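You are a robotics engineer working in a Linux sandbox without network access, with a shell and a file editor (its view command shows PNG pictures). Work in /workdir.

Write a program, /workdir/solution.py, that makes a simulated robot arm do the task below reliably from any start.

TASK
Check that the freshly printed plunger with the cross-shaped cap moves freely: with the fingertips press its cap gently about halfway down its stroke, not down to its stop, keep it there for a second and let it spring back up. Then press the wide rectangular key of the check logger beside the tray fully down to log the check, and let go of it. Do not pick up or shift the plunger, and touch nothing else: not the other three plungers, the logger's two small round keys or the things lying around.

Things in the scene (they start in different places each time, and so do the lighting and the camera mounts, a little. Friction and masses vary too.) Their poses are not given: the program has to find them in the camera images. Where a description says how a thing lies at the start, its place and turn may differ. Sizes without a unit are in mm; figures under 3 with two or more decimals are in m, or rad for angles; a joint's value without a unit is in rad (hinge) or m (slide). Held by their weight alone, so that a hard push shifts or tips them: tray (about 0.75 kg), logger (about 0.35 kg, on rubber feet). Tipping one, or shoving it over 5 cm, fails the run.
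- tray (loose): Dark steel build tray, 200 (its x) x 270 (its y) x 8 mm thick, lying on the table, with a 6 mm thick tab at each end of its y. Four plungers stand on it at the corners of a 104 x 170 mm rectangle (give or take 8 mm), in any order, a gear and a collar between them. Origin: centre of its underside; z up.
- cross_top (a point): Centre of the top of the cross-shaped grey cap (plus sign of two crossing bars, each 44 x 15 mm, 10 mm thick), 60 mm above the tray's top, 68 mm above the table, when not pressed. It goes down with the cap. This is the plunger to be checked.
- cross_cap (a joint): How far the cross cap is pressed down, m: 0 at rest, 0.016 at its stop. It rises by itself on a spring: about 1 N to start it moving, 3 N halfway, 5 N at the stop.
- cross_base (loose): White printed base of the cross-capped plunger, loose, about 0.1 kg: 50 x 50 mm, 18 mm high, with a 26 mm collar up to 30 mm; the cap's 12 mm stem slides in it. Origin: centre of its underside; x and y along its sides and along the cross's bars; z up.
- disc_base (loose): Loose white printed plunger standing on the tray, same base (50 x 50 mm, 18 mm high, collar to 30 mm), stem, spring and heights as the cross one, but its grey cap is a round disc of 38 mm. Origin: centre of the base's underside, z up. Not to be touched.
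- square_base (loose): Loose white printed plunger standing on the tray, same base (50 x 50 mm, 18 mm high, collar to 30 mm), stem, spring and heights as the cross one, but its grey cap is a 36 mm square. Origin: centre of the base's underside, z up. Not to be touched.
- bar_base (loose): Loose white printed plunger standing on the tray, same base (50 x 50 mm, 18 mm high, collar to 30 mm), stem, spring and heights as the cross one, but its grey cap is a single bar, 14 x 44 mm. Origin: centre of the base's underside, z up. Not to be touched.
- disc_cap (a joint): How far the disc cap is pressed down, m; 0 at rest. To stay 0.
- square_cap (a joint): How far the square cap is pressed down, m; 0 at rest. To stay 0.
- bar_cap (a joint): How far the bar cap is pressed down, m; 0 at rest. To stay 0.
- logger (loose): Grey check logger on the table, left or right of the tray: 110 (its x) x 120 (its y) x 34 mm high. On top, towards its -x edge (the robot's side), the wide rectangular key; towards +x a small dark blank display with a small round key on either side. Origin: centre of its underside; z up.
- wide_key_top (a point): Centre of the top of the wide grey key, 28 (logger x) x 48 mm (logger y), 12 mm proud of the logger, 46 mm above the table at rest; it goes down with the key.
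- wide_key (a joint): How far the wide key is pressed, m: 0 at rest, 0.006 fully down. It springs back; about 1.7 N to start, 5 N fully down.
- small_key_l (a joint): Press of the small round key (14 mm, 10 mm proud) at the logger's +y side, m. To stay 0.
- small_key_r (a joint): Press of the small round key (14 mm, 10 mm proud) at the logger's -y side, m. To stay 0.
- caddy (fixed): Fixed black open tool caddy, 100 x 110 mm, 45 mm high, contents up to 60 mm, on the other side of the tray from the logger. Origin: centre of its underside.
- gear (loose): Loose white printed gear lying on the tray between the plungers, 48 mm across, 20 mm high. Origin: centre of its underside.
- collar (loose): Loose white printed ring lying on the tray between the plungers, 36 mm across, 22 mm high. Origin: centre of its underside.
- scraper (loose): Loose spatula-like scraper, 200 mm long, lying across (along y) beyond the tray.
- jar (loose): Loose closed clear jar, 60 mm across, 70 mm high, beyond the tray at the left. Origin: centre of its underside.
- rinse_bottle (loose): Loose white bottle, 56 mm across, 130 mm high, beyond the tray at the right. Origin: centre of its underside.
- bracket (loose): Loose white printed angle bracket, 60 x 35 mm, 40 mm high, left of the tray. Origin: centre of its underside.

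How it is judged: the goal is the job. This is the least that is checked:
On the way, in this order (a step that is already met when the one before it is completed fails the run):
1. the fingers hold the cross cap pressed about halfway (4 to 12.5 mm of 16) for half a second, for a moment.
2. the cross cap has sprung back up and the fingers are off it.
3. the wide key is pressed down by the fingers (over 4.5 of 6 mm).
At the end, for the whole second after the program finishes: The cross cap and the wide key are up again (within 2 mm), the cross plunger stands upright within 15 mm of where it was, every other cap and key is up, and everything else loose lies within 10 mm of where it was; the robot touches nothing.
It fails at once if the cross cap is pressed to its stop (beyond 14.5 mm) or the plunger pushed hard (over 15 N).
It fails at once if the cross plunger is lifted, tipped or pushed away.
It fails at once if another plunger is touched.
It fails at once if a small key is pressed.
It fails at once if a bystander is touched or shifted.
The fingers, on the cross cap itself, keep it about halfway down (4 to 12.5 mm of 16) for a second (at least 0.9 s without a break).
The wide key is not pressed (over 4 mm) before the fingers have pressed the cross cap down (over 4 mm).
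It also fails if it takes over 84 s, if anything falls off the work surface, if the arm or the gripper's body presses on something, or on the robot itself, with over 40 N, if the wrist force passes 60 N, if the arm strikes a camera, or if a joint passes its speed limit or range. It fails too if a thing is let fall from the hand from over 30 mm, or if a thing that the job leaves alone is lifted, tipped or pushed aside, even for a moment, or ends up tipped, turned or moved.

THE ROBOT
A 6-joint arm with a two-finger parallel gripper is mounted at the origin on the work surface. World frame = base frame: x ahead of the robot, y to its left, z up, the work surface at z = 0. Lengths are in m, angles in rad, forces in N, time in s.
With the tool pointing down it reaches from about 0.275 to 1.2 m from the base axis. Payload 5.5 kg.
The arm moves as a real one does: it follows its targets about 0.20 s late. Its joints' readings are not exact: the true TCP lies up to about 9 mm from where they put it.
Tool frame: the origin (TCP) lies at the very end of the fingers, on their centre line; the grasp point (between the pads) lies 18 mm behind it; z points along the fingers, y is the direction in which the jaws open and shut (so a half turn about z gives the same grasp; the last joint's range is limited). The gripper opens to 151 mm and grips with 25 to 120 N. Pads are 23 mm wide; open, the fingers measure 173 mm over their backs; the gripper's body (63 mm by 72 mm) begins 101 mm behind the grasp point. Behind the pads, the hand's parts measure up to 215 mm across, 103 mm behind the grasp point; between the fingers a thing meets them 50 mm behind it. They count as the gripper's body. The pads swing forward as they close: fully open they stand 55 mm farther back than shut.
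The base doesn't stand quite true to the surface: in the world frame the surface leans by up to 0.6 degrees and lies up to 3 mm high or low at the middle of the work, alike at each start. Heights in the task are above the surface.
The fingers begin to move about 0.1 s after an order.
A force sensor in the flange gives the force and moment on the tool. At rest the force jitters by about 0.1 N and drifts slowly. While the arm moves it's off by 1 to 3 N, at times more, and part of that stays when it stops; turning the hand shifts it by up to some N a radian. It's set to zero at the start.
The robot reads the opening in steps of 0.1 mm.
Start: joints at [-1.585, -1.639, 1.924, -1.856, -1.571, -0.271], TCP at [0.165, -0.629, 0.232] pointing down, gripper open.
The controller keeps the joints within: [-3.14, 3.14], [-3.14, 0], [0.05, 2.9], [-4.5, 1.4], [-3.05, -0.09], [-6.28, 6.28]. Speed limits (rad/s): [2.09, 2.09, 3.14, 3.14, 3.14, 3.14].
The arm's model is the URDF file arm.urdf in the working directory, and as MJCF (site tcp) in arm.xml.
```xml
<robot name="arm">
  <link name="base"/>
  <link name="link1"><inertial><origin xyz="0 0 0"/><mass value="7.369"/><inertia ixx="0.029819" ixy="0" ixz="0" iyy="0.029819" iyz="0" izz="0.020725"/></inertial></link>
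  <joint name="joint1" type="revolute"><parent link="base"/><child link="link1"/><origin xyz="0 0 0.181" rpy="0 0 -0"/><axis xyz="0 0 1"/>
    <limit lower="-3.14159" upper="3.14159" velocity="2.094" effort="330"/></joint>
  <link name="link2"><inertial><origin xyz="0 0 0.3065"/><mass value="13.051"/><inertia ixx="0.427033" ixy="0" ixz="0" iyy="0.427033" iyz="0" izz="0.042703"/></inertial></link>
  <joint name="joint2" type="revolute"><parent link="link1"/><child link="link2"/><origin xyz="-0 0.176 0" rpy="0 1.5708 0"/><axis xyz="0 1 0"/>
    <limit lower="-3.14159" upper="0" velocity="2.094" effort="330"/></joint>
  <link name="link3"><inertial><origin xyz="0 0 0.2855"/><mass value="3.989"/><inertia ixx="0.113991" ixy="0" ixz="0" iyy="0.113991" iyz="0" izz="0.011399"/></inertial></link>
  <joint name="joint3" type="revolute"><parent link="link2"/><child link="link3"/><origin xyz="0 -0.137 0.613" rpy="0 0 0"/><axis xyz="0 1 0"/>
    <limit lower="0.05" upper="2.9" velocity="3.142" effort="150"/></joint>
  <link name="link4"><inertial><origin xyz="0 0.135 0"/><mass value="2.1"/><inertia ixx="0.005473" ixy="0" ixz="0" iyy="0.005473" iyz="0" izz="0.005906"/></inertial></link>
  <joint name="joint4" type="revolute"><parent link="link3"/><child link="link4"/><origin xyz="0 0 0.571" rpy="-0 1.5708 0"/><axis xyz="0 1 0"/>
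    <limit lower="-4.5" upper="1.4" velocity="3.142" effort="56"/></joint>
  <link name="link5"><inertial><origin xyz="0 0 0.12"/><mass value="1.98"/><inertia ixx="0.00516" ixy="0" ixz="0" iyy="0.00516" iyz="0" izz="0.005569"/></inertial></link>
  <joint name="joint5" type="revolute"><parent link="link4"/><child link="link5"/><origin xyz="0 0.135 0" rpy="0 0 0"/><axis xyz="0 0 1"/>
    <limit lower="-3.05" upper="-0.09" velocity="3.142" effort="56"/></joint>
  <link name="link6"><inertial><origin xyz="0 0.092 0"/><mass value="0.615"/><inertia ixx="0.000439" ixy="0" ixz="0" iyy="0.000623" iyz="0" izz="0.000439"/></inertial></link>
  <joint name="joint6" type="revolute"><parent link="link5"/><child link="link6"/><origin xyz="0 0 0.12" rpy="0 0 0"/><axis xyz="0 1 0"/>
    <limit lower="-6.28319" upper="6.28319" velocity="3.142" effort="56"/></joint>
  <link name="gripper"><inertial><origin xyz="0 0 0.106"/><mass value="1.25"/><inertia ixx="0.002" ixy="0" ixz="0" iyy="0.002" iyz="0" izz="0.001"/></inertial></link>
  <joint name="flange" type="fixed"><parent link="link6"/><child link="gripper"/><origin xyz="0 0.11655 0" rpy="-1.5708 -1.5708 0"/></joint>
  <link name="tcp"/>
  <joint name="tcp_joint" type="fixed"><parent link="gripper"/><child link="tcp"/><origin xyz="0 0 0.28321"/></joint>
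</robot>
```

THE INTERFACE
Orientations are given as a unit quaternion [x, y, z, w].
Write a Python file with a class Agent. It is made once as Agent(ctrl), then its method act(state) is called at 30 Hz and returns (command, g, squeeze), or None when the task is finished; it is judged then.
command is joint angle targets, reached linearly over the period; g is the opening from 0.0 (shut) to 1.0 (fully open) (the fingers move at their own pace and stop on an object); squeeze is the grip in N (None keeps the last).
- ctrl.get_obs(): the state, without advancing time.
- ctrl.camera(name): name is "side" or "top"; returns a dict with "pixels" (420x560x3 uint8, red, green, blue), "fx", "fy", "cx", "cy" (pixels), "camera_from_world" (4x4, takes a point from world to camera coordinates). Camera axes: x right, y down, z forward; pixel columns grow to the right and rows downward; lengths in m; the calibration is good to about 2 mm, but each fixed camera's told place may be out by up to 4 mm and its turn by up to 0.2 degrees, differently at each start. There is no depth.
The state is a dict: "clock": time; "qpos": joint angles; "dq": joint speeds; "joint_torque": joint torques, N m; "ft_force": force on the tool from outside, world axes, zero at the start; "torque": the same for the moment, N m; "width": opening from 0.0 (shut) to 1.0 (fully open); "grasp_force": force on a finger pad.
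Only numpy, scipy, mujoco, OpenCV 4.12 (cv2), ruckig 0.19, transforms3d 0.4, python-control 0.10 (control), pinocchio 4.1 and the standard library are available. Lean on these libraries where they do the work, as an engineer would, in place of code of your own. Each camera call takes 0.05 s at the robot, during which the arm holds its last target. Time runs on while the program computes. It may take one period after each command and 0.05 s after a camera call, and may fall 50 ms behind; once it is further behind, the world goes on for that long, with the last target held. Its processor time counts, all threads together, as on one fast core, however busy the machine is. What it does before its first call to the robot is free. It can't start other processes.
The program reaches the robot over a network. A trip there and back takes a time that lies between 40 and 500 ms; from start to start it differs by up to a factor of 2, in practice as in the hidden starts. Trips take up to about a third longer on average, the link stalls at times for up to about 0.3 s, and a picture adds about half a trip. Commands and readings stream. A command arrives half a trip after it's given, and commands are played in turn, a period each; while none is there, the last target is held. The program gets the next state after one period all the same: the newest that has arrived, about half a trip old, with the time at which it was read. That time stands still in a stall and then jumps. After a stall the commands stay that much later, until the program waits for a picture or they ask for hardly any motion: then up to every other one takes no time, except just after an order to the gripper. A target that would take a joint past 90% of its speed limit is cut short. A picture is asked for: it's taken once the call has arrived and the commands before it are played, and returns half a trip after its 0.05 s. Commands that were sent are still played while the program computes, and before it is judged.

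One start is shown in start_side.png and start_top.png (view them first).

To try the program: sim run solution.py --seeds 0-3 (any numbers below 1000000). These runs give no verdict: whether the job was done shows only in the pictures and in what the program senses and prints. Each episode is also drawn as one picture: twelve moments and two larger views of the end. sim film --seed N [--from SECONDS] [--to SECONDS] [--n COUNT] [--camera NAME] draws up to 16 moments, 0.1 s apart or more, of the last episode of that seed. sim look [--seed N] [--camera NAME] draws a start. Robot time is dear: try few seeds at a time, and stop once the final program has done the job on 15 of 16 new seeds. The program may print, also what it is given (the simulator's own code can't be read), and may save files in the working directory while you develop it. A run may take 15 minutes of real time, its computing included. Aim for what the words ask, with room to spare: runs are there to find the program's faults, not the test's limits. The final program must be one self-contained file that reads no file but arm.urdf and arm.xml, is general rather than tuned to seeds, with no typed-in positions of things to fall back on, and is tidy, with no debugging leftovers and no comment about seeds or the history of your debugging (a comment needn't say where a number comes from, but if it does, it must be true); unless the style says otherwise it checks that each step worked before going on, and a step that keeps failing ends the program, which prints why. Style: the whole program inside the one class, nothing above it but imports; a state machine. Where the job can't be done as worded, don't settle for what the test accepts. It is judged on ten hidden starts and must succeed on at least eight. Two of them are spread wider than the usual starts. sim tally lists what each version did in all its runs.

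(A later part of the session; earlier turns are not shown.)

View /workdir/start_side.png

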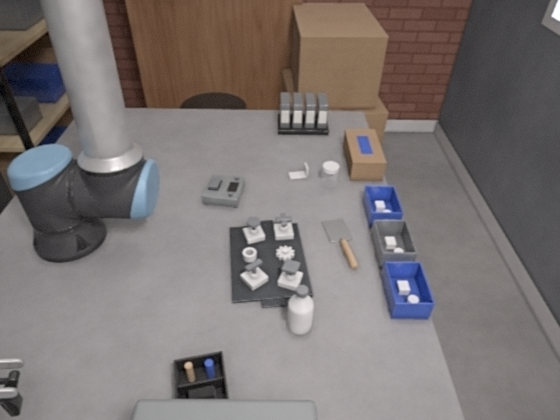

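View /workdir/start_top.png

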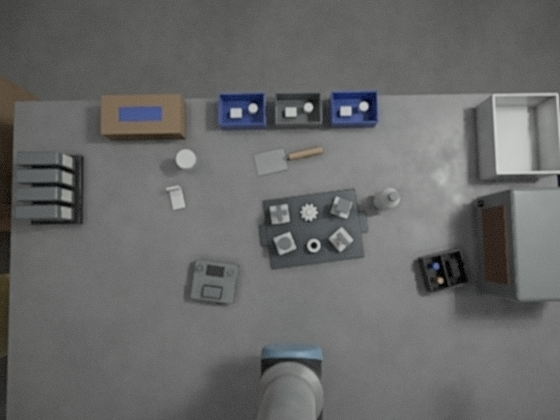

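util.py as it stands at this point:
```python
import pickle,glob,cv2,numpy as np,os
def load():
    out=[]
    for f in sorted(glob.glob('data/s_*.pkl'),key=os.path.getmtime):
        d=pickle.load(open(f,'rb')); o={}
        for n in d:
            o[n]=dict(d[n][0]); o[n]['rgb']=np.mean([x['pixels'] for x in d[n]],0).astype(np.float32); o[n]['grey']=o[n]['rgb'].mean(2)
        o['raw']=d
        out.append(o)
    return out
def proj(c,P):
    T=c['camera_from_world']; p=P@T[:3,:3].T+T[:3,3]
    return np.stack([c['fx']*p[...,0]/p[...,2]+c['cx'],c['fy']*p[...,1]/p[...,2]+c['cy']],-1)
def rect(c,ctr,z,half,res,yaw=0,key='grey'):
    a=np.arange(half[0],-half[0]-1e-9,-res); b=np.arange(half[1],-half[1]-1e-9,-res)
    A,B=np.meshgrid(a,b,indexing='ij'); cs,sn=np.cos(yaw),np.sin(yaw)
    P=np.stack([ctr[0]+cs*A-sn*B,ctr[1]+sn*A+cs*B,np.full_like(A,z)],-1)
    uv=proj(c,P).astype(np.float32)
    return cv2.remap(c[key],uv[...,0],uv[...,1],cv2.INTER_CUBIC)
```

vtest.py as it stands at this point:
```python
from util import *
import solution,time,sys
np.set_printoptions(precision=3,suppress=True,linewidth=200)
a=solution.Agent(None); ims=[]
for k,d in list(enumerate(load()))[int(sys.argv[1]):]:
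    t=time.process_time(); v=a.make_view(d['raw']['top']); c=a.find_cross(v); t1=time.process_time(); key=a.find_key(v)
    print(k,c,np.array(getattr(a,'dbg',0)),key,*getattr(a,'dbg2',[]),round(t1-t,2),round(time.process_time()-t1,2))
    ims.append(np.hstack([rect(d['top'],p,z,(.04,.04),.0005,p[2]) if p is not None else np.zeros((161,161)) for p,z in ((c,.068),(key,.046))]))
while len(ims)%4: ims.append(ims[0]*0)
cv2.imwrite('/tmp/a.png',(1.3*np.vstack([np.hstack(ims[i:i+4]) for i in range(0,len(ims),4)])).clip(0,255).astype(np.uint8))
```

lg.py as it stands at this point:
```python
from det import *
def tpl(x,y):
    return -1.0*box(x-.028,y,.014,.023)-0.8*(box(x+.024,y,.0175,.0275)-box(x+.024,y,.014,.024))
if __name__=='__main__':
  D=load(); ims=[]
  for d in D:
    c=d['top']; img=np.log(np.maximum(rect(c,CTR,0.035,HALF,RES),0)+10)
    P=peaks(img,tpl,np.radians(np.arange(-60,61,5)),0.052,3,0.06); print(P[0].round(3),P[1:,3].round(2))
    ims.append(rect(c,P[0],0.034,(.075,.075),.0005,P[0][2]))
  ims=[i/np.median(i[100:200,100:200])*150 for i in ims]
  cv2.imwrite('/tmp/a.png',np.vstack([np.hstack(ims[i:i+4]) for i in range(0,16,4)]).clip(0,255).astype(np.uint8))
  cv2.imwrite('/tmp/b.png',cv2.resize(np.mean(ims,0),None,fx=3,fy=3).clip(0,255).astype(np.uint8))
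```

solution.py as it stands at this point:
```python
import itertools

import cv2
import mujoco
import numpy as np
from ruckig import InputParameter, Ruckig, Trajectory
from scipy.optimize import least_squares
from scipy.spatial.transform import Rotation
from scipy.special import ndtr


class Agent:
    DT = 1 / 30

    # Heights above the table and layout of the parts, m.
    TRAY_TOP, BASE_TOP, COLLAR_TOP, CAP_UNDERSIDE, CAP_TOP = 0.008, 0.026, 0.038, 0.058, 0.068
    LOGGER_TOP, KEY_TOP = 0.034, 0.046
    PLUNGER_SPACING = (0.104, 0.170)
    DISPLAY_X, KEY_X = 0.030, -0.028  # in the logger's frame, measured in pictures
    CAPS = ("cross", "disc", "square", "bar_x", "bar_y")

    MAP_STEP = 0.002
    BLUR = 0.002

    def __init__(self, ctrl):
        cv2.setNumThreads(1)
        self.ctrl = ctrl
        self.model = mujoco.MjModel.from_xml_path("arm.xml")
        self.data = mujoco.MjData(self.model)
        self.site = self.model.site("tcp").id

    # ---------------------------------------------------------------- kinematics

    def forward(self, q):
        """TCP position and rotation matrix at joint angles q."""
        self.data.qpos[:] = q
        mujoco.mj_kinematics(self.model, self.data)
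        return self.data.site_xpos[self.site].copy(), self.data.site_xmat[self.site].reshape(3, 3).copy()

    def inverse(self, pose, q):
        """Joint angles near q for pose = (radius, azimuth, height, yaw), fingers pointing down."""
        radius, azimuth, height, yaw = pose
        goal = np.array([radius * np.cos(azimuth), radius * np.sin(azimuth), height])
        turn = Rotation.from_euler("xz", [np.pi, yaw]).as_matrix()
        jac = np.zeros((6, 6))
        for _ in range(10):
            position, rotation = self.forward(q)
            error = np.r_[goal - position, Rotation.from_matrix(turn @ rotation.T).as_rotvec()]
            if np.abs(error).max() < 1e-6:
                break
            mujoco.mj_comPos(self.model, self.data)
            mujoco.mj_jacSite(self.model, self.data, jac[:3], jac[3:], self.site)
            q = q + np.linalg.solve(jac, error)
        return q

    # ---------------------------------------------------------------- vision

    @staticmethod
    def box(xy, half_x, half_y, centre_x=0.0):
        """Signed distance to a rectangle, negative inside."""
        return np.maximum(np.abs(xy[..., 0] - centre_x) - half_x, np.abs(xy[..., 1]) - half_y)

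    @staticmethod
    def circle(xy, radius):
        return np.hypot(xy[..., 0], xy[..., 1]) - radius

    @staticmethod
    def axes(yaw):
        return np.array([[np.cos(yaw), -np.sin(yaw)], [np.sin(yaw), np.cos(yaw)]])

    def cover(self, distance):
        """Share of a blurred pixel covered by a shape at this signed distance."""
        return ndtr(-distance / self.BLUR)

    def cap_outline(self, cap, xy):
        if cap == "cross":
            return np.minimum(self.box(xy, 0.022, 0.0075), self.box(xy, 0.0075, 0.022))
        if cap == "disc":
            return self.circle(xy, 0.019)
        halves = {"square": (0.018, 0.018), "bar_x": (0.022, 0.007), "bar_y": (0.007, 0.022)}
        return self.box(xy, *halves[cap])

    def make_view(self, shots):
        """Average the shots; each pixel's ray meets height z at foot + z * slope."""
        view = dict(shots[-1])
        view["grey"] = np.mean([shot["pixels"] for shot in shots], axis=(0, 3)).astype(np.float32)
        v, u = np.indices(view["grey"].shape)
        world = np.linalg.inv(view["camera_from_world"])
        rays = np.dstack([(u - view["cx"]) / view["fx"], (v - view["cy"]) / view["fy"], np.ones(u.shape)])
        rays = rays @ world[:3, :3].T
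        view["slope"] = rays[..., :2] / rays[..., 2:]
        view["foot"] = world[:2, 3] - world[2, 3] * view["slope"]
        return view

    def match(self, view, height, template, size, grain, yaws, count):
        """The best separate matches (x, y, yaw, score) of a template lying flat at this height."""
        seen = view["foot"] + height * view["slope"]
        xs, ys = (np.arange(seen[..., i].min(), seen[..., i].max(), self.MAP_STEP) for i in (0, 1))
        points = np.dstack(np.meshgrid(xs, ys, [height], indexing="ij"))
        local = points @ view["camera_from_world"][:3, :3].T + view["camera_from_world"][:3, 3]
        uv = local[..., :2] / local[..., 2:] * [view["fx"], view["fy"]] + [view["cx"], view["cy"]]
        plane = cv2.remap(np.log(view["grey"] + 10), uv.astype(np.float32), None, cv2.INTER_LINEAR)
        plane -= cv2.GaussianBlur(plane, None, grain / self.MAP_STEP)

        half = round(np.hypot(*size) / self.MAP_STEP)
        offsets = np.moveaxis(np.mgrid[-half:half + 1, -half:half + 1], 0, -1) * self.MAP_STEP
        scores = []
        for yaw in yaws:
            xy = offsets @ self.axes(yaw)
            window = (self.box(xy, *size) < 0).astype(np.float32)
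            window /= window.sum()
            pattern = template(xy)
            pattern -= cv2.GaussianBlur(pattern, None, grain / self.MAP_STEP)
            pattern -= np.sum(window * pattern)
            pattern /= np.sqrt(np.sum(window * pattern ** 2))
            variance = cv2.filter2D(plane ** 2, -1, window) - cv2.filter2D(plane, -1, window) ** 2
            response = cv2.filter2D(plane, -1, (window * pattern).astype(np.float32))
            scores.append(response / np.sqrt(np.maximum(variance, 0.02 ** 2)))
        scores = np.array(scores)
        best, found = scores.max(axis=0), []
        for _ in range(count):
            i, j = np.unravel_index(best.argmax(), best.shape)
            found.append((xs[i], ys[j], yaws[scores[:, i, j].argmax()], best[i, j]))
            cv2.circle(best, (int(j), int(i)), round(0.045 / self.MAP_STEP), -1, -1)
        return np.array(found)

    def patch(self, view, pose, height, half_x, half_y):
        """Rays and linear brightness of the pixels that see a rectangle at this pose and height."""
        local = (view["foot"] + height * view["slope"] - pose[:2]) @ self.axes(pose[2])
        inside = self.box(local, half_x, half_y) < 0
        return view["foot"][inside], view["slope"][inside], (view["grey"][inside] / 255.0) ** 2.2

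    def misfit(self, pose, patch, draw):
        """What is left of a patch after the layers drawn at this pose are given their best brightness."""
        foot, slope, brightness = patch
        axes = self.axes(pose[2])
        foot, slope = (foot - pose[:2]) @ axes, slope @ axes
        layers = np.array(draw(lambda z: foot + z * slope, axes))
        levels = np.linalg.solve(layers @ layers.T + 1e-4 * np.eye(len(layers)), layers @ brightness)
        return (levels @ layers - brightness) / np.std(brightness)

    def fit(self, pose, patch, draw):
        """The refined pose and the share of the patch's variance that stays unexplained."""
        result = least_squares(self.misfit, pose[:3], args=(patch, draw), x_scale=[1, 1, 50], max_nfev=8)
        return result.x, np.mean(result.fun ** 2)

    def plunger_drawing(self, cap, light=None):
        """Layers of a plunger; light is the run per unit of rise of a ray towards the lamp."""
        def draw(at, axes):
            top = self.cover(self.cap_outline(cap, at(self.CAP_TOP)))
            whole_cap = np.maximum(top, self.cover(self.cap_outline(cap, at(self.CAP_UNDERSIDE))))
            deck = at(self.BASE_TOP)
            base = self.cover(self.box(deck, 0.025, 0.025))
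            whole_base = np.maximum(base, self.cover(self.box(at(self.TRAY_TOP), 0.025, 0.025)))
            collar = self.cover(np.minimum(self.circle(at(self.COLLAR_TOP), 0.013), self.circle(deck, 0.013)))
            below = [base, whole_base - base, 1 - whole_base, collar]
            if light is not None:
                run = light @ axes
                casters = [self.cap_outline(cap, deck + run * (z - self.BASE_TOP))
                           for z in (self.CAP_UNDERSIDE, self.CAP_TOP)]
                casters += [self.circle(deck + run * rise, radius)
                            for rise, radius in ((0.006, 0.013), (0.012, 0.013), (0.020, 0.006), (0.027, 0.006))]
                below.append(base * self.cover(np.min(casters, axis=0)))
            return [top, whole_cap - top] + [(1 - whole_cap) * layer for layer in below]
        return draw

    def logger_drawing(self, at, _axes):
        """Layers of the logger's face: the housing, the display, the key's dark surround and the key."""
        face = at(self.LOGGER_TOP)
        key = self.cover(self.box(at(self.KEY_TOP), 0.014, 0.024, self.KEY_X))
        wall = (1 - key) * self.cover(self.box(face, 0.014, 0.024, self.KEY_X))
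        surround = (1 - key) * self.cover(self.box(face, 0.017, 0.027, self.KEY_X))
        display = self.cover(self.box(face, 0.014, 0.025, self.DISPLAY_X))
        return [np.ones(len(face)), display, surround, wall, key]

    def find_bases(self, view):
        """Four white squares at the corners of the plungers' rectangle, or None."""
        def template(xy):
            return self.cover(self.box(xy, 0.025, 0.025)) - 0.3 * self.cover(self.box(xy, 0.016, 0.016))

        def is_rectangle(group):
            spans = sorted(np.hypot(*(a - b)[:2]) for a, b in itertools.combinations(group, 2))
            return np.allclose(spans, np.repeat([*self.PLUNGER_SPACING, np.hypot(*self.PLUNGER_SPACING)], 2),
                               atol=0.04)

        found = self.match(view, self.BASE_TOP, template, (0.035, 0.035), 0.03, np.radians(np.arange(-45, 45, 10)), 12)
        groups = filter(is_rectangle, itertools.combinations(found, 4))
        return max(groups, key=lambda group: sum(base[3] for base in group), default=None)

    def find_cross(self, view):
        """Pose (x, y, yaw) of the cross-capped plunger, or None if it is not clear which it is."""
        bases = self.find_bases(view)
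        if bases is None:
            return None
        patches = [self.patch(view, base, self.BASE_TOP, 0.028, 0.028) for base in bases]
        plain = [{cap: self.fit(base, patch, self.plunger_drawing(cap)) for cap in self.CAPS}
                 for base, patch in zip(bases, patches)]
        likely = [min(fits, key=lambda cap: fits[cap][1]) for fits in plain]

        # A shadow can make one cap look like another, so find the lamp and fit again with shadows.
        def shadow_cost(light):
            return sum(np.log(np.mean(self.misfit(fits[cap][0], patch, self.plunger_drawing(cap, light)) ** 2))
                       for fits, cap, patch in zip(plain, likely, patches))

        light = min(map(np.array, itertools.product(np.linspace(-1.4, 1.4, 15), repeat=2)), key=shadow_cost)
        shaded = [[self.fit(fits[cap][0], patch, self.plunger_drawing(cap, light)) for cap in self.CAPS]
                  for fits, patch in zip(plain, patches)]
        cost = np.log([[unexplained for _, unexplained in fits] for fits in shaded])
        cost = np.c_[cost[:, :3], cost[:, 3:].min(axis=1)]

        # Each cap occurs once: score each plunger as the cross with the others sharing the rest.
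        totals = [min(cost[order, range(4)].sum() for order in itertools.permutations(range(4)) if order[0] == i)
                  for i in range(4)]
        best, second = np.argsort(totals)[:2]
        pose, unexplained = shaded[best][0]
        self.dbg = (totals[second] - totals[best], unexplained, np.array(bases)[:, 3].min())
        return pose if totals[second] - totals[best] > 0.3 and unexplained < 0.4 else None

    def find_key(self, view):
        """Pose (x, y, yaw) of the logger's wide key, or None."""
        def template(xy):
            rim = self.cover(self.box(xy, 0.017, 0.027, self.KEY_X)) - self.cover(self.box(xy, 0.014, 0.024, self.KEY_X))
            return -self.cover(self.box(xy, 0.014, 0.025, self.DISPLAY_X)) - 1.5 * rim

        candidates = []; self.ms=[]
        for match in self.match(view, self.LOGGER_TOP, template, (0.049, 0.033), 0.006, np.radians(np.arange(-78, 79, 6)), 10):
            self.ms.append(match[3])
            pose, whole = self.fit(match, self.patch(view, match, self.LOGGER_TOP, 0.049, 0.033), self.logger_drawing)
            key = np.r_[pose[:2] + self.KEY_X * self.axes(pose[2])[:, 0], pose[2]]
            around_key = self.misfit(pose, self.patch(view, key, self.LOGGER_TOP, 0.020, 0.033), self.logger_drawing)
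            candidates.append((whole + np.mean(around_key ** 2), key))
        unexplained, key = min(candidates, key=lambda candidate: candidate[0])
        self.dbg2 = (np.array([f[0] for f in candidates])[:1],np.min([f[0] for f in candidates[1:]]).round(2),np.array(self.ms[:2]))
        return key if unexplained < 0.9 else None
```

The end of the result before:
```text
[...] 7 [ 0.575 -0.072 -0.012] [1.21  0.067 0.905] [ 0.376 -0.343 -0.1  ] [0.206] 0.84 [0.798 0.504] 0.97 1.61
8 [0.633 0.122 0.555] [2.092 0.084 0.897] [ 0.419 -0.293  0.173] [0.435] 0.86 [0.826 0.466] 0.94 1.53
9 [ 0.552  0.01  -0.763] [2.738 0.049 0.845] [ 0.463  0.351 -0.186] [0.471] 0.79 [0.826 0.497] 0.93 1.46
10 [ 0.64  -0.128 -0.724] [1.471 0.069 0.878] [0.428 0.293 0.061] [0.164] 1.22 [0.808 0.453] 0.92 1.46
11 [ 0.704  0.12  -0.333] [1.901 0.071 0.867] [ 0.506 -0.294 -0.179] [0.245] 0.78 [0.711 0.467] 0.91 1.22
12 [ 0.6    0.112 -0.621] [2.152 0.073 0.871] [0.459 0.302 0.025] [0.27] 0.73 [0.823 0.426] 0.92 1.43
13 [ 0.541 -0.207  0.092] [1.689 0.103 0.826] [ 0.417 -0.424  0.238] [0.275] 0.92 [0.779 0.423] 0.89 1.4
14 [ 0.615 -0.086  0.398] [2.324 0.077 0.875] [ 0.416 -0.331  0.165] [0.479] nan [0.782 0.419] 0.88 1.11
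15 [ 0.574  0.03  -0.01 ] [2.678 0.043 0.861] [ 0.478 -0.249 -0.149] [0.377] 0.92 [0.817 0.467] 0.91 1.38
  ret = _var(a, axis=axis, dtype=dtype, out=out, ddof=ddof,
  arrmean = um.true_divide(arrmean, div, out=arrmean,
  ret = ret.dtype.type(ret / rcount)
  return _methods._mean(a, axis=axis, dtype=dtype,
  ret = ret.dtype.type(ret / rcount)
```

```bash
cd /workdir; python - <<'E'
s=open('solution.py').read()
a=s.index('        candidates = []; self.ms')
s=s[:a]+'''        match, = self.match(view, self.LOGGER_TOP, template, (0.049, 0.033), 0.006, np.radians(np.arange(-78, 79, 6)), 1)
        pose, unexplained = self.fit(match, self.patch(view, match, self.LOGGER_TOP, 0.049, 0.033), self.logger_drawing)
        self.dbg2 = (np.array([match[3], unexplained]),)
        if match[3] < 0.56 or unexplained > 0.5:
            return None
        return np.r_[pose[:2] + self.KEY_X * self.axes(pose[2])[:, 0], pose[2]]
'''
open('solution.py','w').write(s)
open('exp.py','w').write(s+'''
    def move(self, goal, v, a):
        inp = InputParameter(4); inp.current_position = list(self.pose); inp.target_position = list(goal)
        inp.max_velocity = [v, 2*v, v, 1.2]; inp.max_acceleration=[a,2*a,a,2]; inp.max_jerk=[5*a,10*a,5*a,10]
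        tr = Trajectory(4); Ruckig(4).calculate(inp, tr)
        for t in np.arange(self.DT, tr.duration + self.DT, self.DT):
            self.pose = np.array(tr.at_time(min(t, tr.duration))[0]); yield
    def wait(self, t):
        for _ in range(int(t*30)): yield
    def snap(self, name):
        self.pics[name] = ({n: self.ctrl.camera(n) for n in ('top','side')}, self.forward(self.s['qpos']))
    def script(self):
        view = self.make_view([self.ctrl.camera('top') for _ in range(3)])
        cross, key = self.find_cross(view), self.find_key(view); print(cross, key)
        self.pics['t'] = (cross, key); self.snap('start')
        self.g = 0.0
        yield from self.move([0.52, self.pose[1], 0.32, self.pose[3]], .3, .6)
        for name, p, h, lim in (('cross', cross, .068, 2.6), ('key', key, .046, 7)):
            yaw = p[2] + np.pi/2*round((self.yaw0 + 1.3 - p[2])/(np.pi/2)); r, az = np.hypot(*p[:2]), np.arctan2(p[1], p[0])
            yield from self.move([r, az, self.pose[2], yaw], .35, .6)
            yield from self.move([r, az, h+.02, yaw], .2, .4)
            yield from self.wait(1.5); self.snap(name+'_hover'); yield from self.wait(1)
            f0 = np.mean([l[8] for l in self.log[-15:]])
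            while np.mean([l[8] for l in self.log[-4:]]) - f0 < lim and self.pose[2] > h - .016:
                self.pose[2] -= 0.0025*self.DT; yield
            yield from self.wait(2); self.snap(name+'_press'); yield from self.wait(.3)
            yield from self.move([r, az, h+.02, yaw], .006, .05)
            yield from self.wait(1.5)
            yield from self.move([r, az, .2, yaw], .2, .4)
    def act(self, s):
        self.s = s
        if not hasattr(self, 'gen'):
            self.q = np.array(s['qpos']); p, R = self.forward(self.q); self.g = 1.0
            self.pose = np.array([np.hypot(*p[:2]), np.arctan2(p[1], p[0]), p[2], np.arctan2(R[1,0], R[0,0])]); self.yaw0=self.pose[3]; print(self.pose)
            self.gen = self.script(); self.log = []; self.pics = {}; self.n=0
        p, _ = self.forward(s['qpos'])
        self.log.append(np.r_[s['clock'], self.pose[2], p, s['width'], s['ft_force'], s['torque'], s['grasp_force'], s['joint_torque']])
        try: next(self.gen)
        except StopIteration:
            import pickle, glob
            pickle.dump((np.array(self.log), self.pics), open('data/e%d.pkl' % len(glob.glob('data/e*')), 'wb')); return None
        self.q = self.inverse(self.pose, self.q)
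        return self.q, self.g, 25.0
''')
E
sim run exp.py --seeds 0; ls pics; python -c "import matplotlib"
```

```text
seed 0: ran (73.8 s, 2.23 s of it while the program computed)
  peaks (forces smoothed over 0.04 s; joint_speed as a share of its limit): {'wrist_N': 18.62, 'joint_speed': 0.36}
  printed:
    [ 0.65001349 -1.3140131   0.2320088  -1.31399411]
    [ 0.65364562 -0.18763233 -0.35666362] [ 0.47404307 -0.39999435  0.14767259]
seed 0 drawn, picture: /workdir/pics/film_17_0.png
1 run
film_17_0.png
```

View /workdir/pics/film_17_0.png

```bash
cd /workdir; cat > pl.py <<'E'
import pickle,sys,numpy as np,matplotlib; matplotlib.use('Agg'); import matplotlib.pyplot as plt
from util import *
L,pics=pickle.load(open(sys.argv[1],'rb'))
f,ax=plt.subplots(4,1,figsize=(16,13))
ax[0].plot(L[:,0],L[:,1],L[:,0],L[:,4]); ax[0].plot(L[:,0],L[:,5]*.1); ax[0].set_ylim(0,.12)
ax[1].plot(L[:,0],L[:,6:9]); ax[1].set_ylim(-5,8); ax[1].grid()
ax[2].plot(L[:,0],L[:,9:12])
m=L[:,4]<.095; ax[3].plot(L[m,4]*1e3,L[m,8],'.-',ms=2,lw=.3); ax[3].grid(); ax[3].set_ylim(-4,12)
plt.tight_layout(); plt.savefig('/tmp/a.png')
ims=[]
for k,v in pics.items():
    if k in('t','start'): continue
    c=v[0]['side']; uv=proj(c,v[1][0]); im=cv2.resize(cv2.getRectSubPix(c['pixels'],(70,90),(float(uv[0]),float(uv[1])-10)),None,fx=6,fy=6,interpolation=cv2.INTER_CUBIC)
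    cv2.circle(im,(210,330),3,(255,0,0),-1); ims.append(im)
cv2.imwrite('/tmp/b.png',np.hstack(ims)[...,::-1])
E
python pl.py data/e0.pkl
```

View /tmp/a.png

View /tmp/b.png

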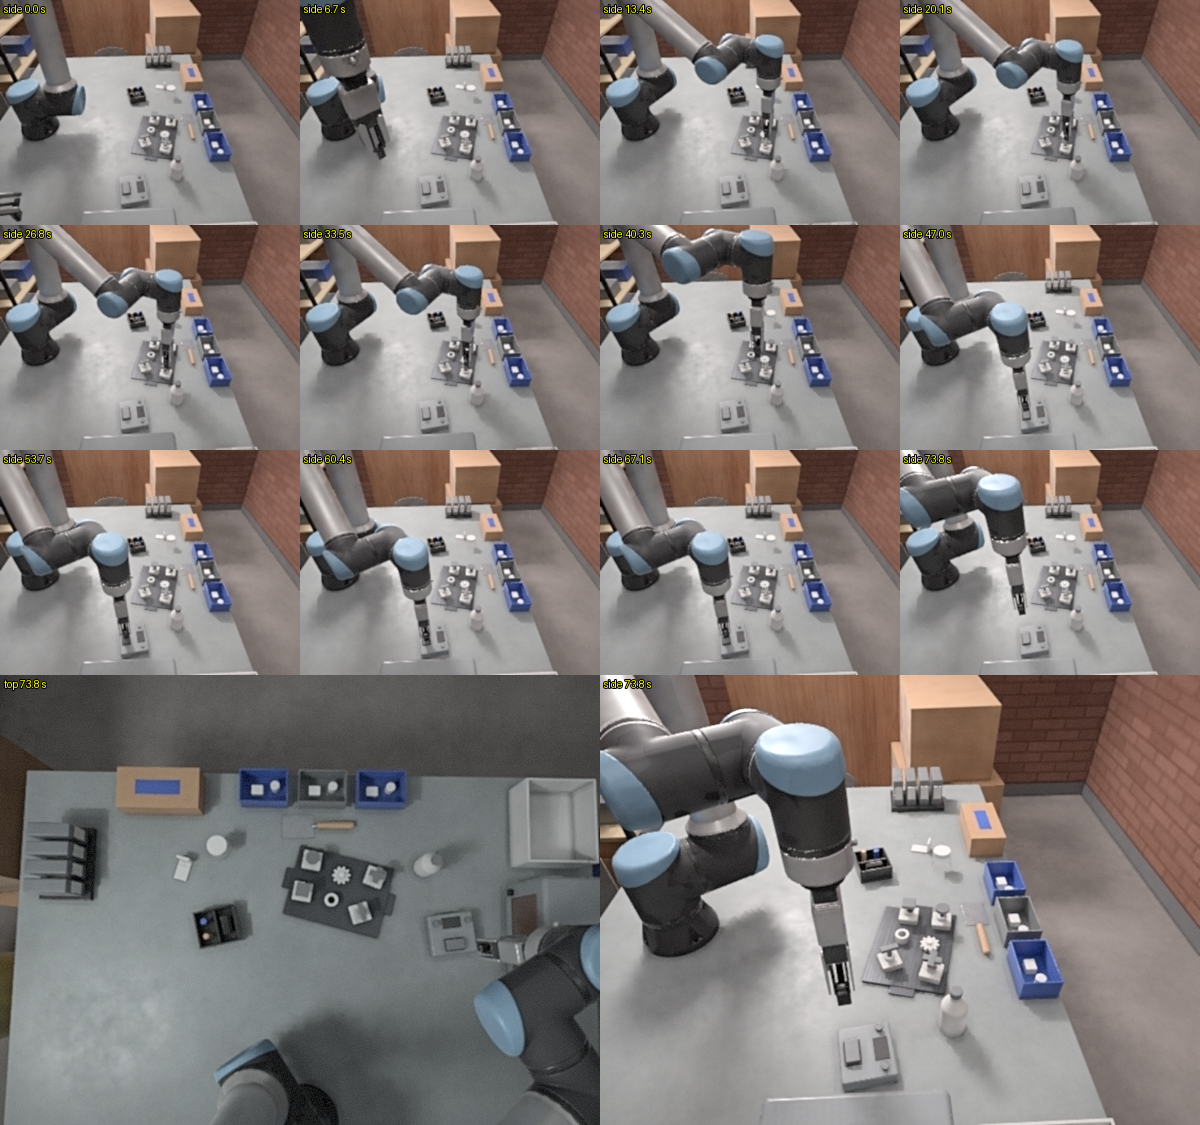

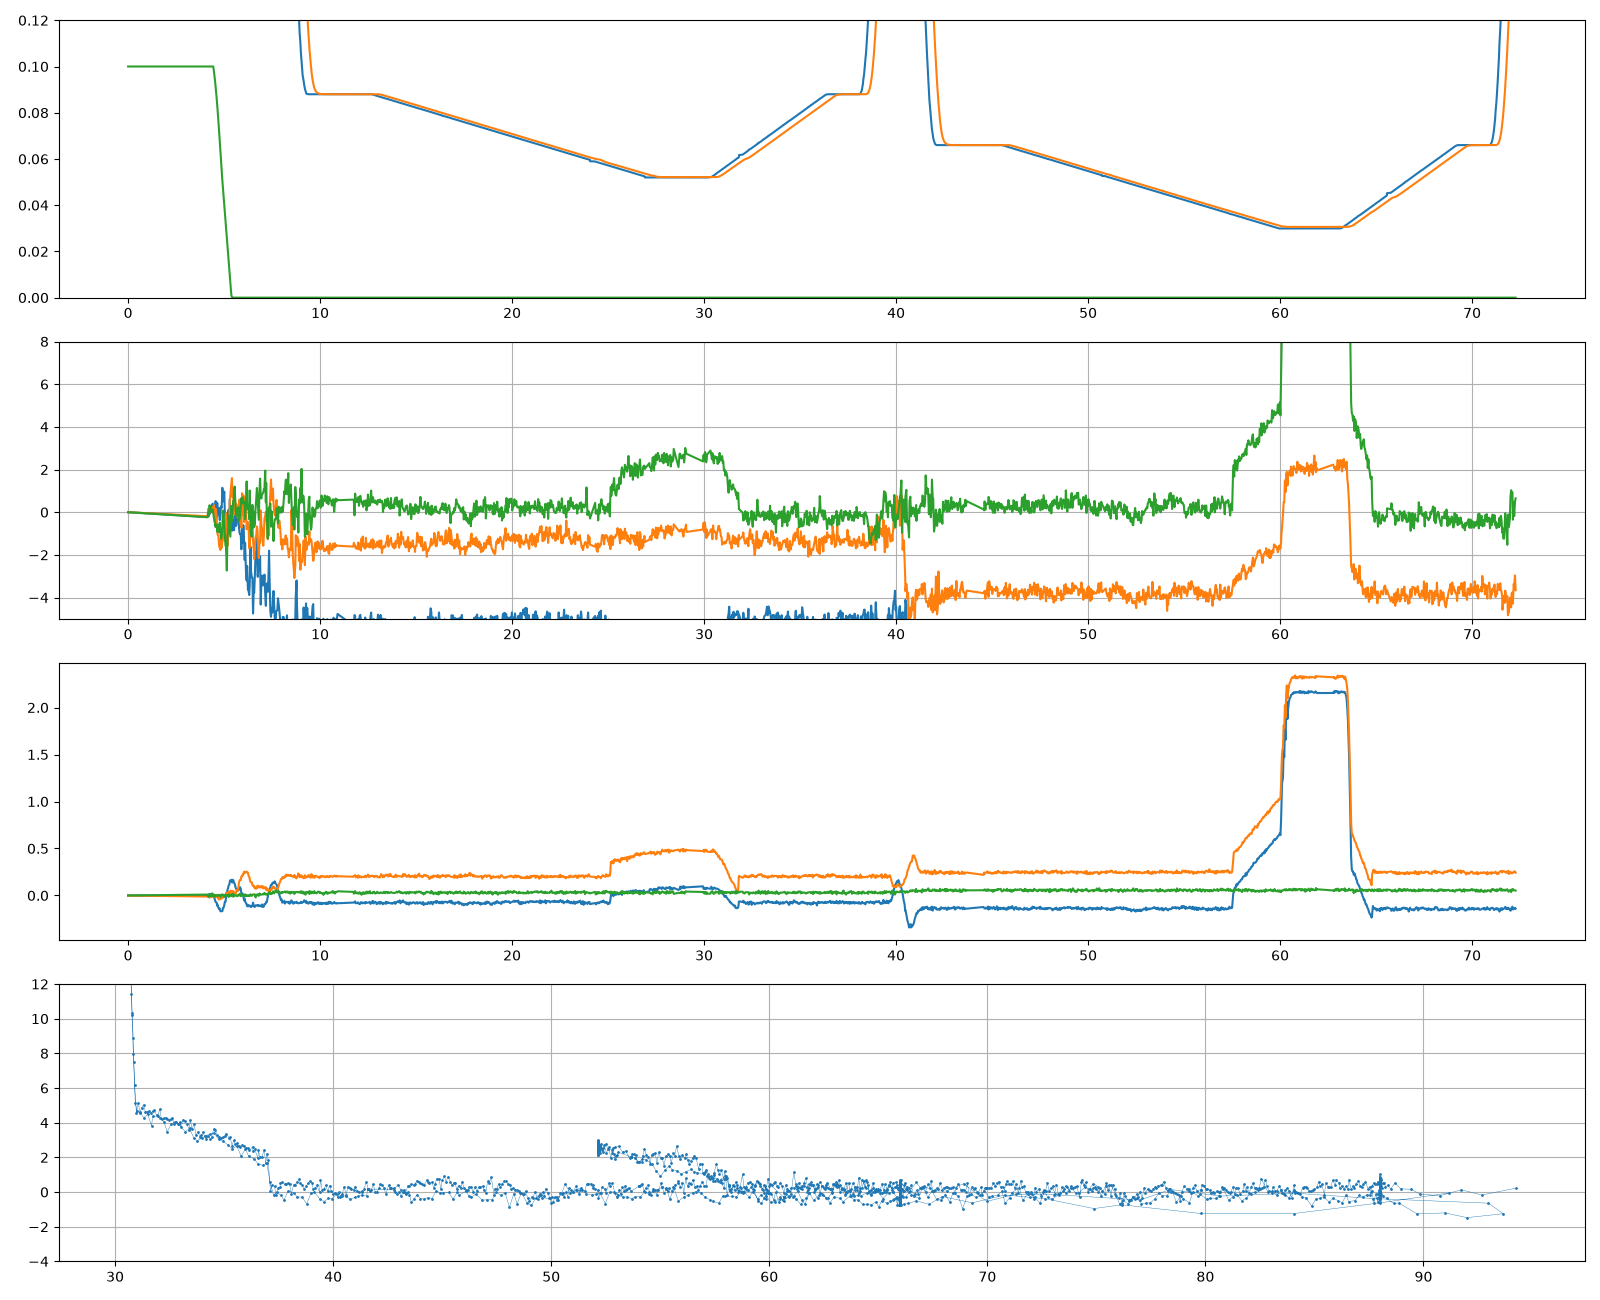

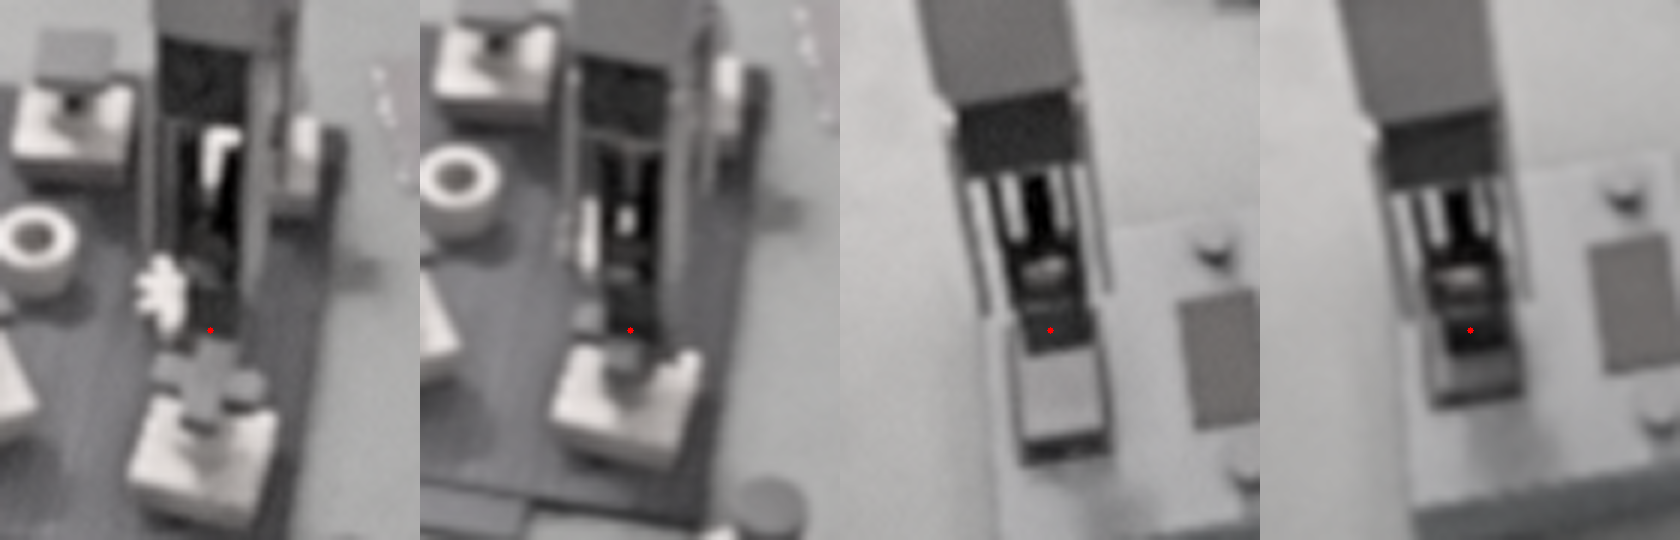

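```bash
cd /workdir; python - <<'E'
s=open('solution.py').read()
body=s[s.index('    # ---------------------------------------------------------------- kinematics'):]
head='''import itertools

import cv2
import mujoco
import numpy as np
from ruckig import InputParameter, Ruckig, Trajectory
from scipy.optimize import least_squares
from scipy.spatial.transform import Rotation
from scipy.special import ndtr


class Agent:
    """Presses the cross-capped plunger halfway, lets it up, then presses the logger's wide key.

    The top camera gives both places. Neither it nor the joint readings give the heights well
    enough, so each press is measured from where the force sensor feels the spring begin.

    A state machine: self.state is the method run each period, and returns the next state.
        look -> travel -> descend -> tare -> probe -> hold (cap) or bottom_out (key)
             -> release -> check_return -> travel (for the key) or finish
    Planned moves between these run in the state `moving`. Hand poses are
    (radius, azimuth, height, yaw) with the shut fingers pointing down.
    """

    DT = 1 / 30
    MAX_TRIES = 3
    SQUEEZE = 25.0

    # Heights above the table and layout of the parts, m.
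    TRAY_TOP, BASE_TOP, COLLAR_TOP, CAP_UNDERSIDE, CAP_TOP = 0.008, 0.026, 0.038, 0.058, 0.068
    LOGGER_TOP, KEY_TOP = 0.034, 0.046
    PLUNGER_SPACING = (0.104, 0.170)
    DISPLAY_X, KEY_X = 0.030, -0.028  # in the logger's frame, measured in pictures
    CAPS = ("cross", "disc", "square", "bar_x", "bar_y")
    MAP_STEP = 0.002  # cell of the rectified picture, m
    BLUR = 0.002  # the top camera's blur at the table, m

    # What is pressed: height of its top, stroke, and spring force at both ends of the stroke.
    CAP = {"name": "cross cap", "top": CAP_TOP, "stroke": 0.016, "spring": (1.0, 5.0)}
    KEY = {"name": "wide key", "top": KEY_TOP, "stroke": 0.006, "spring": (1.7, 5.0)}

    SWING_RADIUS, SWING_HEIGHT = 0.52, 0.32  # the swing in from the start passes over tall equipment
    CLEAR_HEIGHT = 0.18  # above everything around the tray
    TRAVEL_SPEED, PRESS_SPEED, PROBE_SPEED, CREEP_SPEED = 0.3, 0.007, 0.004, 0.0008
    PROBE_LEAD, CREEP_LEAD = 0.0035, 0.0009  # how far targets may run ahead of the late readings
    TOUCH_FORCE, STOP_FORCE, CRASH_FORCE = 1.2, 6.5, 25.0
    HOLD_TIME = 1.1

    def __init__(self, ctrl):
        cv2.setNumThreads(1)
        self.ctrl = ctrl
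        self.model = mujoco.MjModel.from_xml_path("arm.xml")
        self.data = mujoco.MjData(self.model)
        self.site = self.model.site("tcp").id

        self.obs = ctrl.get_obs()
        self.q = np.array(self.obs["qpos"])
        self.tcp, rotation = self.forward(self.q)
        self.pose = np.array([*self.polar(self.tcp), self.tcp[2], np.arctan2(rotation[1, 0], rotation[0, 0])])
        self.opening = 1.0

        self.state, self.entered = self.look, self.obs["clock"]
        self.plan, self.after_move = [], None  # poses still to be sent, and the state that follows
        self.tries = {}
        self.failed = False
        self.jobs = []  # what is still to be pressed, in order
        self.height_error, self.height_doubt = 0.0, 0.020  # felt minus nominal height, and its bound
        self.trace = []  # (height, upward force) readings of the present stroke
        self.zero = 0.0  # upward force read with the fingers free
        self.contact = None  # height at which the fingers meet the thing pressed

    def act(self, state):
        fresh = state["clock"] > self.obs["clock"]
        self.obs = state
        self.tcp, _ = self.forward(state["qpos"])
        if fresh:
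            self.trace.append((self.tcp[2], state["ft_force"][2]))

        if np.linalg.norm(state["ft_force"]) > self.CRASH_FORCE and not self.failed:
            following = self.give_up("unexpectedly large force on the hand")
        else:
            following = self.state()
        if following is None:
            return None
        if following != self.state:
            self.state, self.entered = following, state["clock"]
        self.q = self.inverse(self.pose, self.q)
        return self.q, self.opening, self.SQUEEZE

    # ---------------------------------------------------------------- states

    def look(self):
        view = self.make_view([self.ctrl.camera("top") for _ in range(3)])
        cross, key = self.find_cross(view), self.find_key(view)
        self.opening = 0.0
        if cross is None or key is None:
            if not self.may_retry("look"):
                return self.give_up(f"cannot make out the {'cross cap' if cross is None else 'wide key'}")
            # Another arm pose casts another shadow.
            radius = self.SWING_RADIUS - 0.1 * (self.tries["look"] - 1)
            return self.move([radius, self.pose[1], self.SWING_HEIGHT, self.pose[3]], self.TRAVEL_SPEED, self.look)
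        print(f"cross cap at {cross[:2].round(3)}, wide key at {key[:2].round(3)}")
        self.jobs = [dict(self.CAP, place=cross), dict(self.KEY, place=key)]
        swing_start = [self.SWING_RADIUS, self.pose[1], self.SWING_HEIGHT, self.pose[3]]
        return self.move(swing_start, self.TRAVEL_SPEED, self.travel)

    def travel(self):
        """Go over the next thing to press, the jaws' axis along its x."""
        place = self.job["place"]
        return self.move([*self.polar(place), self.pose[2], place[2] - np.pi / 2], self.TRAVEL_SPEED, self.descend)

    def descend(self):
        if self.obs["width"] > 0.03:
            return self.descend if self.elapsed < 3.0 else self.give_up("the fingers do not shut")
        return self.move_to_height(self.expected_top + self.height_doubt, self.TRAVEL_SPEED, self.tare)

    def tare(self):
        """Read the force at rest, clear of the thing to be pressed."""
        if self.elapsed < 0.7:
            return self.tare
        self.trace = self.trace[-12:]
        self.zero = np.mean(self.trace, axis=0)[1]
        return self.probe

    def probe(self):
        """Sink slowly until the spring is felt, then go on to a set depth below where it began."""
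        earlier = [force for height, force in self.trace if 0.003 < height - self.tcp[2] < 0.012]
        if len(earlier) > 15:
            self.zero = np.median(earlier)
        if self.load(8) > self.TOUCH_FORCE:
            self.contact = self.spring_start(self.trace)
            if self.job["name"] == self.CAP["name"]:
                return self.move_to_height(self.contact - self.job["stroke"] / 2, self.PRESS_SPEED, self.hold)
            return self.move_to_height(self.contact - self.job["stroke"] + 0.001, self.PRESS_SPEED, self.bottom_out)
        if self.tcp[2] < self.expected_top - self.height_doubt or self.elapsed > 20.0:
            return self.start_over(f"the {self.job['name']} is not felt where it was seen")
        self.sink(self.PROBE_SPEED, self.PROBE_LEAD)
        return self.probe

    def hold(self):
        """Keep the cap halfway down for a second; both the depth and the force must say that it is."""
        if self.elapsed < self.HOLD_TIME:
            return self.hold
        self.contact = self.spring_start(self.trace)
        depth, load = self.contact - self.tcp[2], self.load(20)
        if abs(depth - self.job["stroke"] / 2) > 0.002 or abs(load - np.mean(self.job["spring"])) > 1.2:
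            return self.start_over(f"the cap is not halfway down ({1000 * depth:.1f} mm, {load:.1f} N)")
        print(f"cross cap held {1000 * depth:.1f} mm down with {load:.1f} N")
        return self.release

    def bottom_out(self):
        """Creep down until the force is more than the key's spring can give: it is on its stop."""
        depth, load = self.contact - self.tcp[2], self.load(3)
        if load > self.STOP_FORCE and abs(depth - self.job["stroke"]) < 0.0015:
            print(f"wide key on its stop, {1000 * depth:.1f} mm down with {load:.1f} N")
            return self.release
        if load > self.STOP_FORCE or depth > self.job["stroke"] + 0.002 or self.elapsed > 8.0:
            return self.start_over(f"the key's stop is not where it should be ({1000 * depth:.1f} mm, {load:.1f} N)")
        self.sink(self.CREEP_SPEED, self.CREEP_LEAD)
        return self.bottom_out

    def release(self):
        self.trace = []
        return self.move_to_height(self.contact + 0.007, self.PRESS_SPEED, self.check_return)

    def check_return(self):
        """It has sprung back if it pushed on the rising fingers up to where they first met it."""
        off_stop = [reading for reading in self.trace if reading[0] > self.contact - self.job["stroke"] + 0.001]
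        shortfall = self.contact - self.spring_start(off_stop)
        if abs(shortfall) > 0.003:
            return self.start_over(f"the {self.job['name']} does not spring back ({1000 * shortfall:.1f} mm short)")
        print(f"{self.job['name']} came back up to within {1000 * abs(shortfall):.1f} mm")
        self.height_error, self.height_doubt = self.contact - self.job["top"], 0.012
        self.jobs.pop(0)
        return self.move_to_height(self.CLEAR_HEIGHT, self.TRAVEL_SPEED, self.travel if self.jobs else self.finish)

    def moving(self):
        """Play the planned move, then wait until the readings show that the hand is there."""
        if self.plan:
            self.pose, self.entered = self.plan.pop(0), self.obs["clock"]
            return self.moving
        if np.linalg.norm(self.tcp - self.cartesian(self.pose)) < 0.0007:
            return self.after_move
        if self.elapsed < 4.0:
            return self.moving
        return self.finish if self.failed else self.give_up("the hand does not reach its target")

    def finish(self):
        if not self.failed:
            print("done: plunger checked and check logged")

    # ---------------------------------------------------------------- helpers of the states

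    @property
    def job(self):
        return self.jobs[0]

    @property
    def elapsed(self):
        return self.obs["clock"] - self.entered

    @property
    def expected_top(self):
        return self.job["top"] + self.height_error

    def may_retry(self, step):
        self.tries[step] = self.tries.get(step, 0) + 1
        return self.tries[step] < self.MAX_TRIES

    def start_over(self, reason):
        """Lift off and do the present press again, unless it has failed too often."""
        if not self.may_retry(self.job["name"]):
            return self.give_up(reason)
        print(f"trying again: {reason}")
        return self.descend

    def give_up(self, reason):
        print(f"giving up: {reason}")
        self.failed = True
        return self.move_to_height(max(self.pose[2], self.CLEAR_HEIGHT), self.TRAVEL_SPEED, self.finish)

    def move(self, goal, speed, then):
        """Plan a smooth move to the goal pose, to be followed by the state `then`."""
        limits = np.array([speed, 2 * speed, speed, 4 * speed])
        request, trajectory = InputParameter(4), Trajectory(4)
        request.current_position, request.target_position = list(self.pose), list(goal)
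        request.max_velocity, request.max_acceleration, request.max_jerk = limits, 2.5 * limits, 15 * limits
        Ruckig(4).calculate(request, trajectory)
        times = np.arange(self.DT, trajectory.duration, self.DT)
        self.plan = [np.array(trajectory.at_time(t)[0]) for t in times] + [np.array(goal)]
        self.after_move = then
        return self.moving

    def move_to_height(self, height, speed, then):
        return self.move([*self.pose[:2], height, self.pose[3]], speed, then)

    def sink(self, speed, lead):
        """Lower the target by one period's worth, unless it is already `lead` below the last reading."""
        if self.pose[2] > self.tcp[2] - lead:
            self.pose[2] -= speed * self.DT

    def load(self, count):
        """Mean upward force on the fingers over the last readings."""
        return np.mean(self.trace[-count:], axis=0)[1] - self.zero

    def spring_start(self, trace):
        """The height at which the preloaded spring's step and ramp best fit (height, force) readings."""
        heights, forces = np.array([reading for reading in trace if reading[0] < self.tcp[2] + 0.018]).T
        starts = np.arange(heights.min() + 0.0001, heights.max(), 0.0001)
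        depths = starts[:, None] - heights
        curves = np.interp(depths, [0, self.job["stroke"]], self.job["spring"], left=0.0)
        curves -= curves.mean(axis=1, keepdims=True)
        return starts[np.argmax(curves @ forces / np.linalg.norm(curves, axis=1))]

'''
body=body.replace('''    def forward(self, q):''','''    @staticmethod
    def polar(point):
        return np.hypot(point[0], point[1]), np.arctan2(point[1], point[0])

    @staticmethod
    def cartesian(pose):
        return np.array([pose[0] * np.cos(pose[1]), pose[0] * np.sin(pose[1]), pose[2]])

    def forward(self, q):''')
body=body.replace('''"""Joint angles near q for pose = (radius, azimuth, height, yaw), fingers pointing down."""
        radius, azimuth, height, yaw = pose
        goal = np.array([radius * np.cos(azimuth), radius * np.sin(azimuth), height])
        turn = Rotation.from_euler("xz", [np.pi, yaw])''','''"""Joint angles near q that put the hand at this pose."""
        goal = self.cartesian(pose)
        turn = Rotation.from_euler("xz", [np.pi, pose[3]])''')
body=body.replace('''        """The best separate matches (x, y, yaw, score) of a template lying flat at this height."""''','''        """The best separate matches (x, y, yaw, score) of a template lying flat at this height.

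        Normalised correlation over a window of half-sides `size`, of detail finer than `grain`.
        """''')
body=body.replace('''            rim = self.cover(self.box(xy, 0.017, 0.027, self.KEY_X)) - self.cover(self.box(xy, 0.014, 0.024, self.KEY_X))
''','''            outside_key = self.box(xy, 0.014, 0.024, self.KEY_X)
            rim = self.cover(outside_key - 0.003) - self.cover(outside_key)
''')
body=body.replace('''        match, = self.match(view, self.LOGGER_TOP, template, (0.049, 0.033), 0.006, np.radians(np.arange(-78, 79, 6)), 1)
        pose, unexplained = self.fit(match, self.patch(view, match, self.LOGGER_TOP, 0.049, 0.033), self.logger_drawing)
''','''        face = (0.049, 0.033)
        match, = self.match(view, self.LOGGER_TOP, template, face, 0.006, np.radians(np.arange(-78, 79, 6)), 1)
        pose, unexplained = self.fit(match, self.patch(view, match, self.LOGGER_TOP, *face), self.logger_drawing)
''')
body=body.replace('''        found = self.match(view, self.BASE_TOP, template, (0.035, 0.035), 0.03, np.radians(np.arange(-45, 45, 10)), 12)
''','''        yaws = np.radians(np.arange(-45, 45, 10))
        found = self.match(view, self.BASE_TOP, template, (0.035, 0.035), 0.03, yaws, 12)
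''')
open('vis_dbg.py','w').write(head+body)
open('solution.py','w').write(head+''.join(l for l in body.splitlines(True) if 'self.dbg' not in l))
E
cat > mk.py <<'E'
s=open('solution.py').read().replace('class Agent:','class Base:')
open('logged.py','w').write(s+'''

class Agent(Base):
    log=None
    def act(self, s):
        if self.log is None: self.log=[]; self.pics={}
        prev=self.state
        out=Base.act(self,s)
        self.log.append(np.r_[s['clock'], self.pose[2], self.tcp, s['width'], s['ft_force'], s['torque']])
        if self.state!=prev and self.state.__name__=='release':
            print('   contact', round(1000*(self.contact-self.job['top']),1), 't', s['clock'])
        if self.state!=prev and (self.state.__name__=='tare' or (self.state.__name__=='release' and len(self.jobs)==2)):
            self.pics[len(self.pics)]=({n:self.ctrl.camera(n) for n in ('side',)}, self.forward(s['qpos']))
        if out is None:
            import pickle
            name='data/r%04d.pkl'%int(1e4*self.log[-1][2]); print(name)
            pickle.dump((np.array(self.log), self.pics), open(name,'wb'))
        return out
''')
E
python mk.py; sim run logged.py --seeds 1-3
```

```text
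seed 1: ran (46.03 s, 2.24 s of it while the program computed)
  peaks (forces smoothed over 0.04 s; joint_speed as a share of its limit): {'wrist_N': 16.44, 'joint_speed': 0.3}
  printed:
    cross cap at [0.605 0.024], wide key at [ 0.434 -0.33 ]
    cross cap held 7.8 mm down with 3.1 N
       contact -8.0 t 22.4583
    cross cap came back up to within 0.1 mm
    wide key on its stop, 6.2 mm down with 6.7 N
       contact -7.7 t 39.725
    wide key came back up to within 0.0 mm
    done: plunger checked and check logged
    data/r4343.pkl
seed 2: ran (44.43 s, 2.31 s of it while the program computed)
  peaks (forces smoothed over 0.04 s; joint_speed as a share of its limit): {'wrist_N': 14.73, 'joint_speed': 0.38}
  printed:
    cross cap at [0.501 0.008], wide key at [ 0.42  -0.398]
    cross cap held 7.9 mm down with 2.5 N
       contact -6.3 t 21.275
    cross cap came back up to within 0.0 mm
    wide key on its stop, 6.1 mm down with 6.9 N
       contact -8.2 t 38.5083
    wide key came back up to within 0.1 mm
    done: plunger checked and check logged
    data/r4199.pkl
seed 3: ran (43.61 s, 2.47 s of it while the program computed)
  peaks (forces smoothed over 0.04 s; joint_speed as a share of its limit): {'wrist_N': 14.3, 'joint_speed': 0.3}
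  printed:
    cross cap at [ 0.633 -0.098], wide key at [0.485 0.305]
    cross cap held 7.9 mm down with 2.7 N
       contact -9.0 t 21.95
    cross cap came back up to within 0.0 mm
    wide key on its stop, 6.1 mm down with 6.5 N
       contact -4.8 t 37.5917
    wide key came back up to within 0.0 mm
    done: plunger checked and check logged
    data/r4853.pkl
seed 1 drawn, picture: /workdir/pics/film_20_1.png
seed 2 drawn, picture: /workdir/pics/film_20_2.png
seed 3 drawn, picture: /workdir/pics/film_20_3.png
3 run
```

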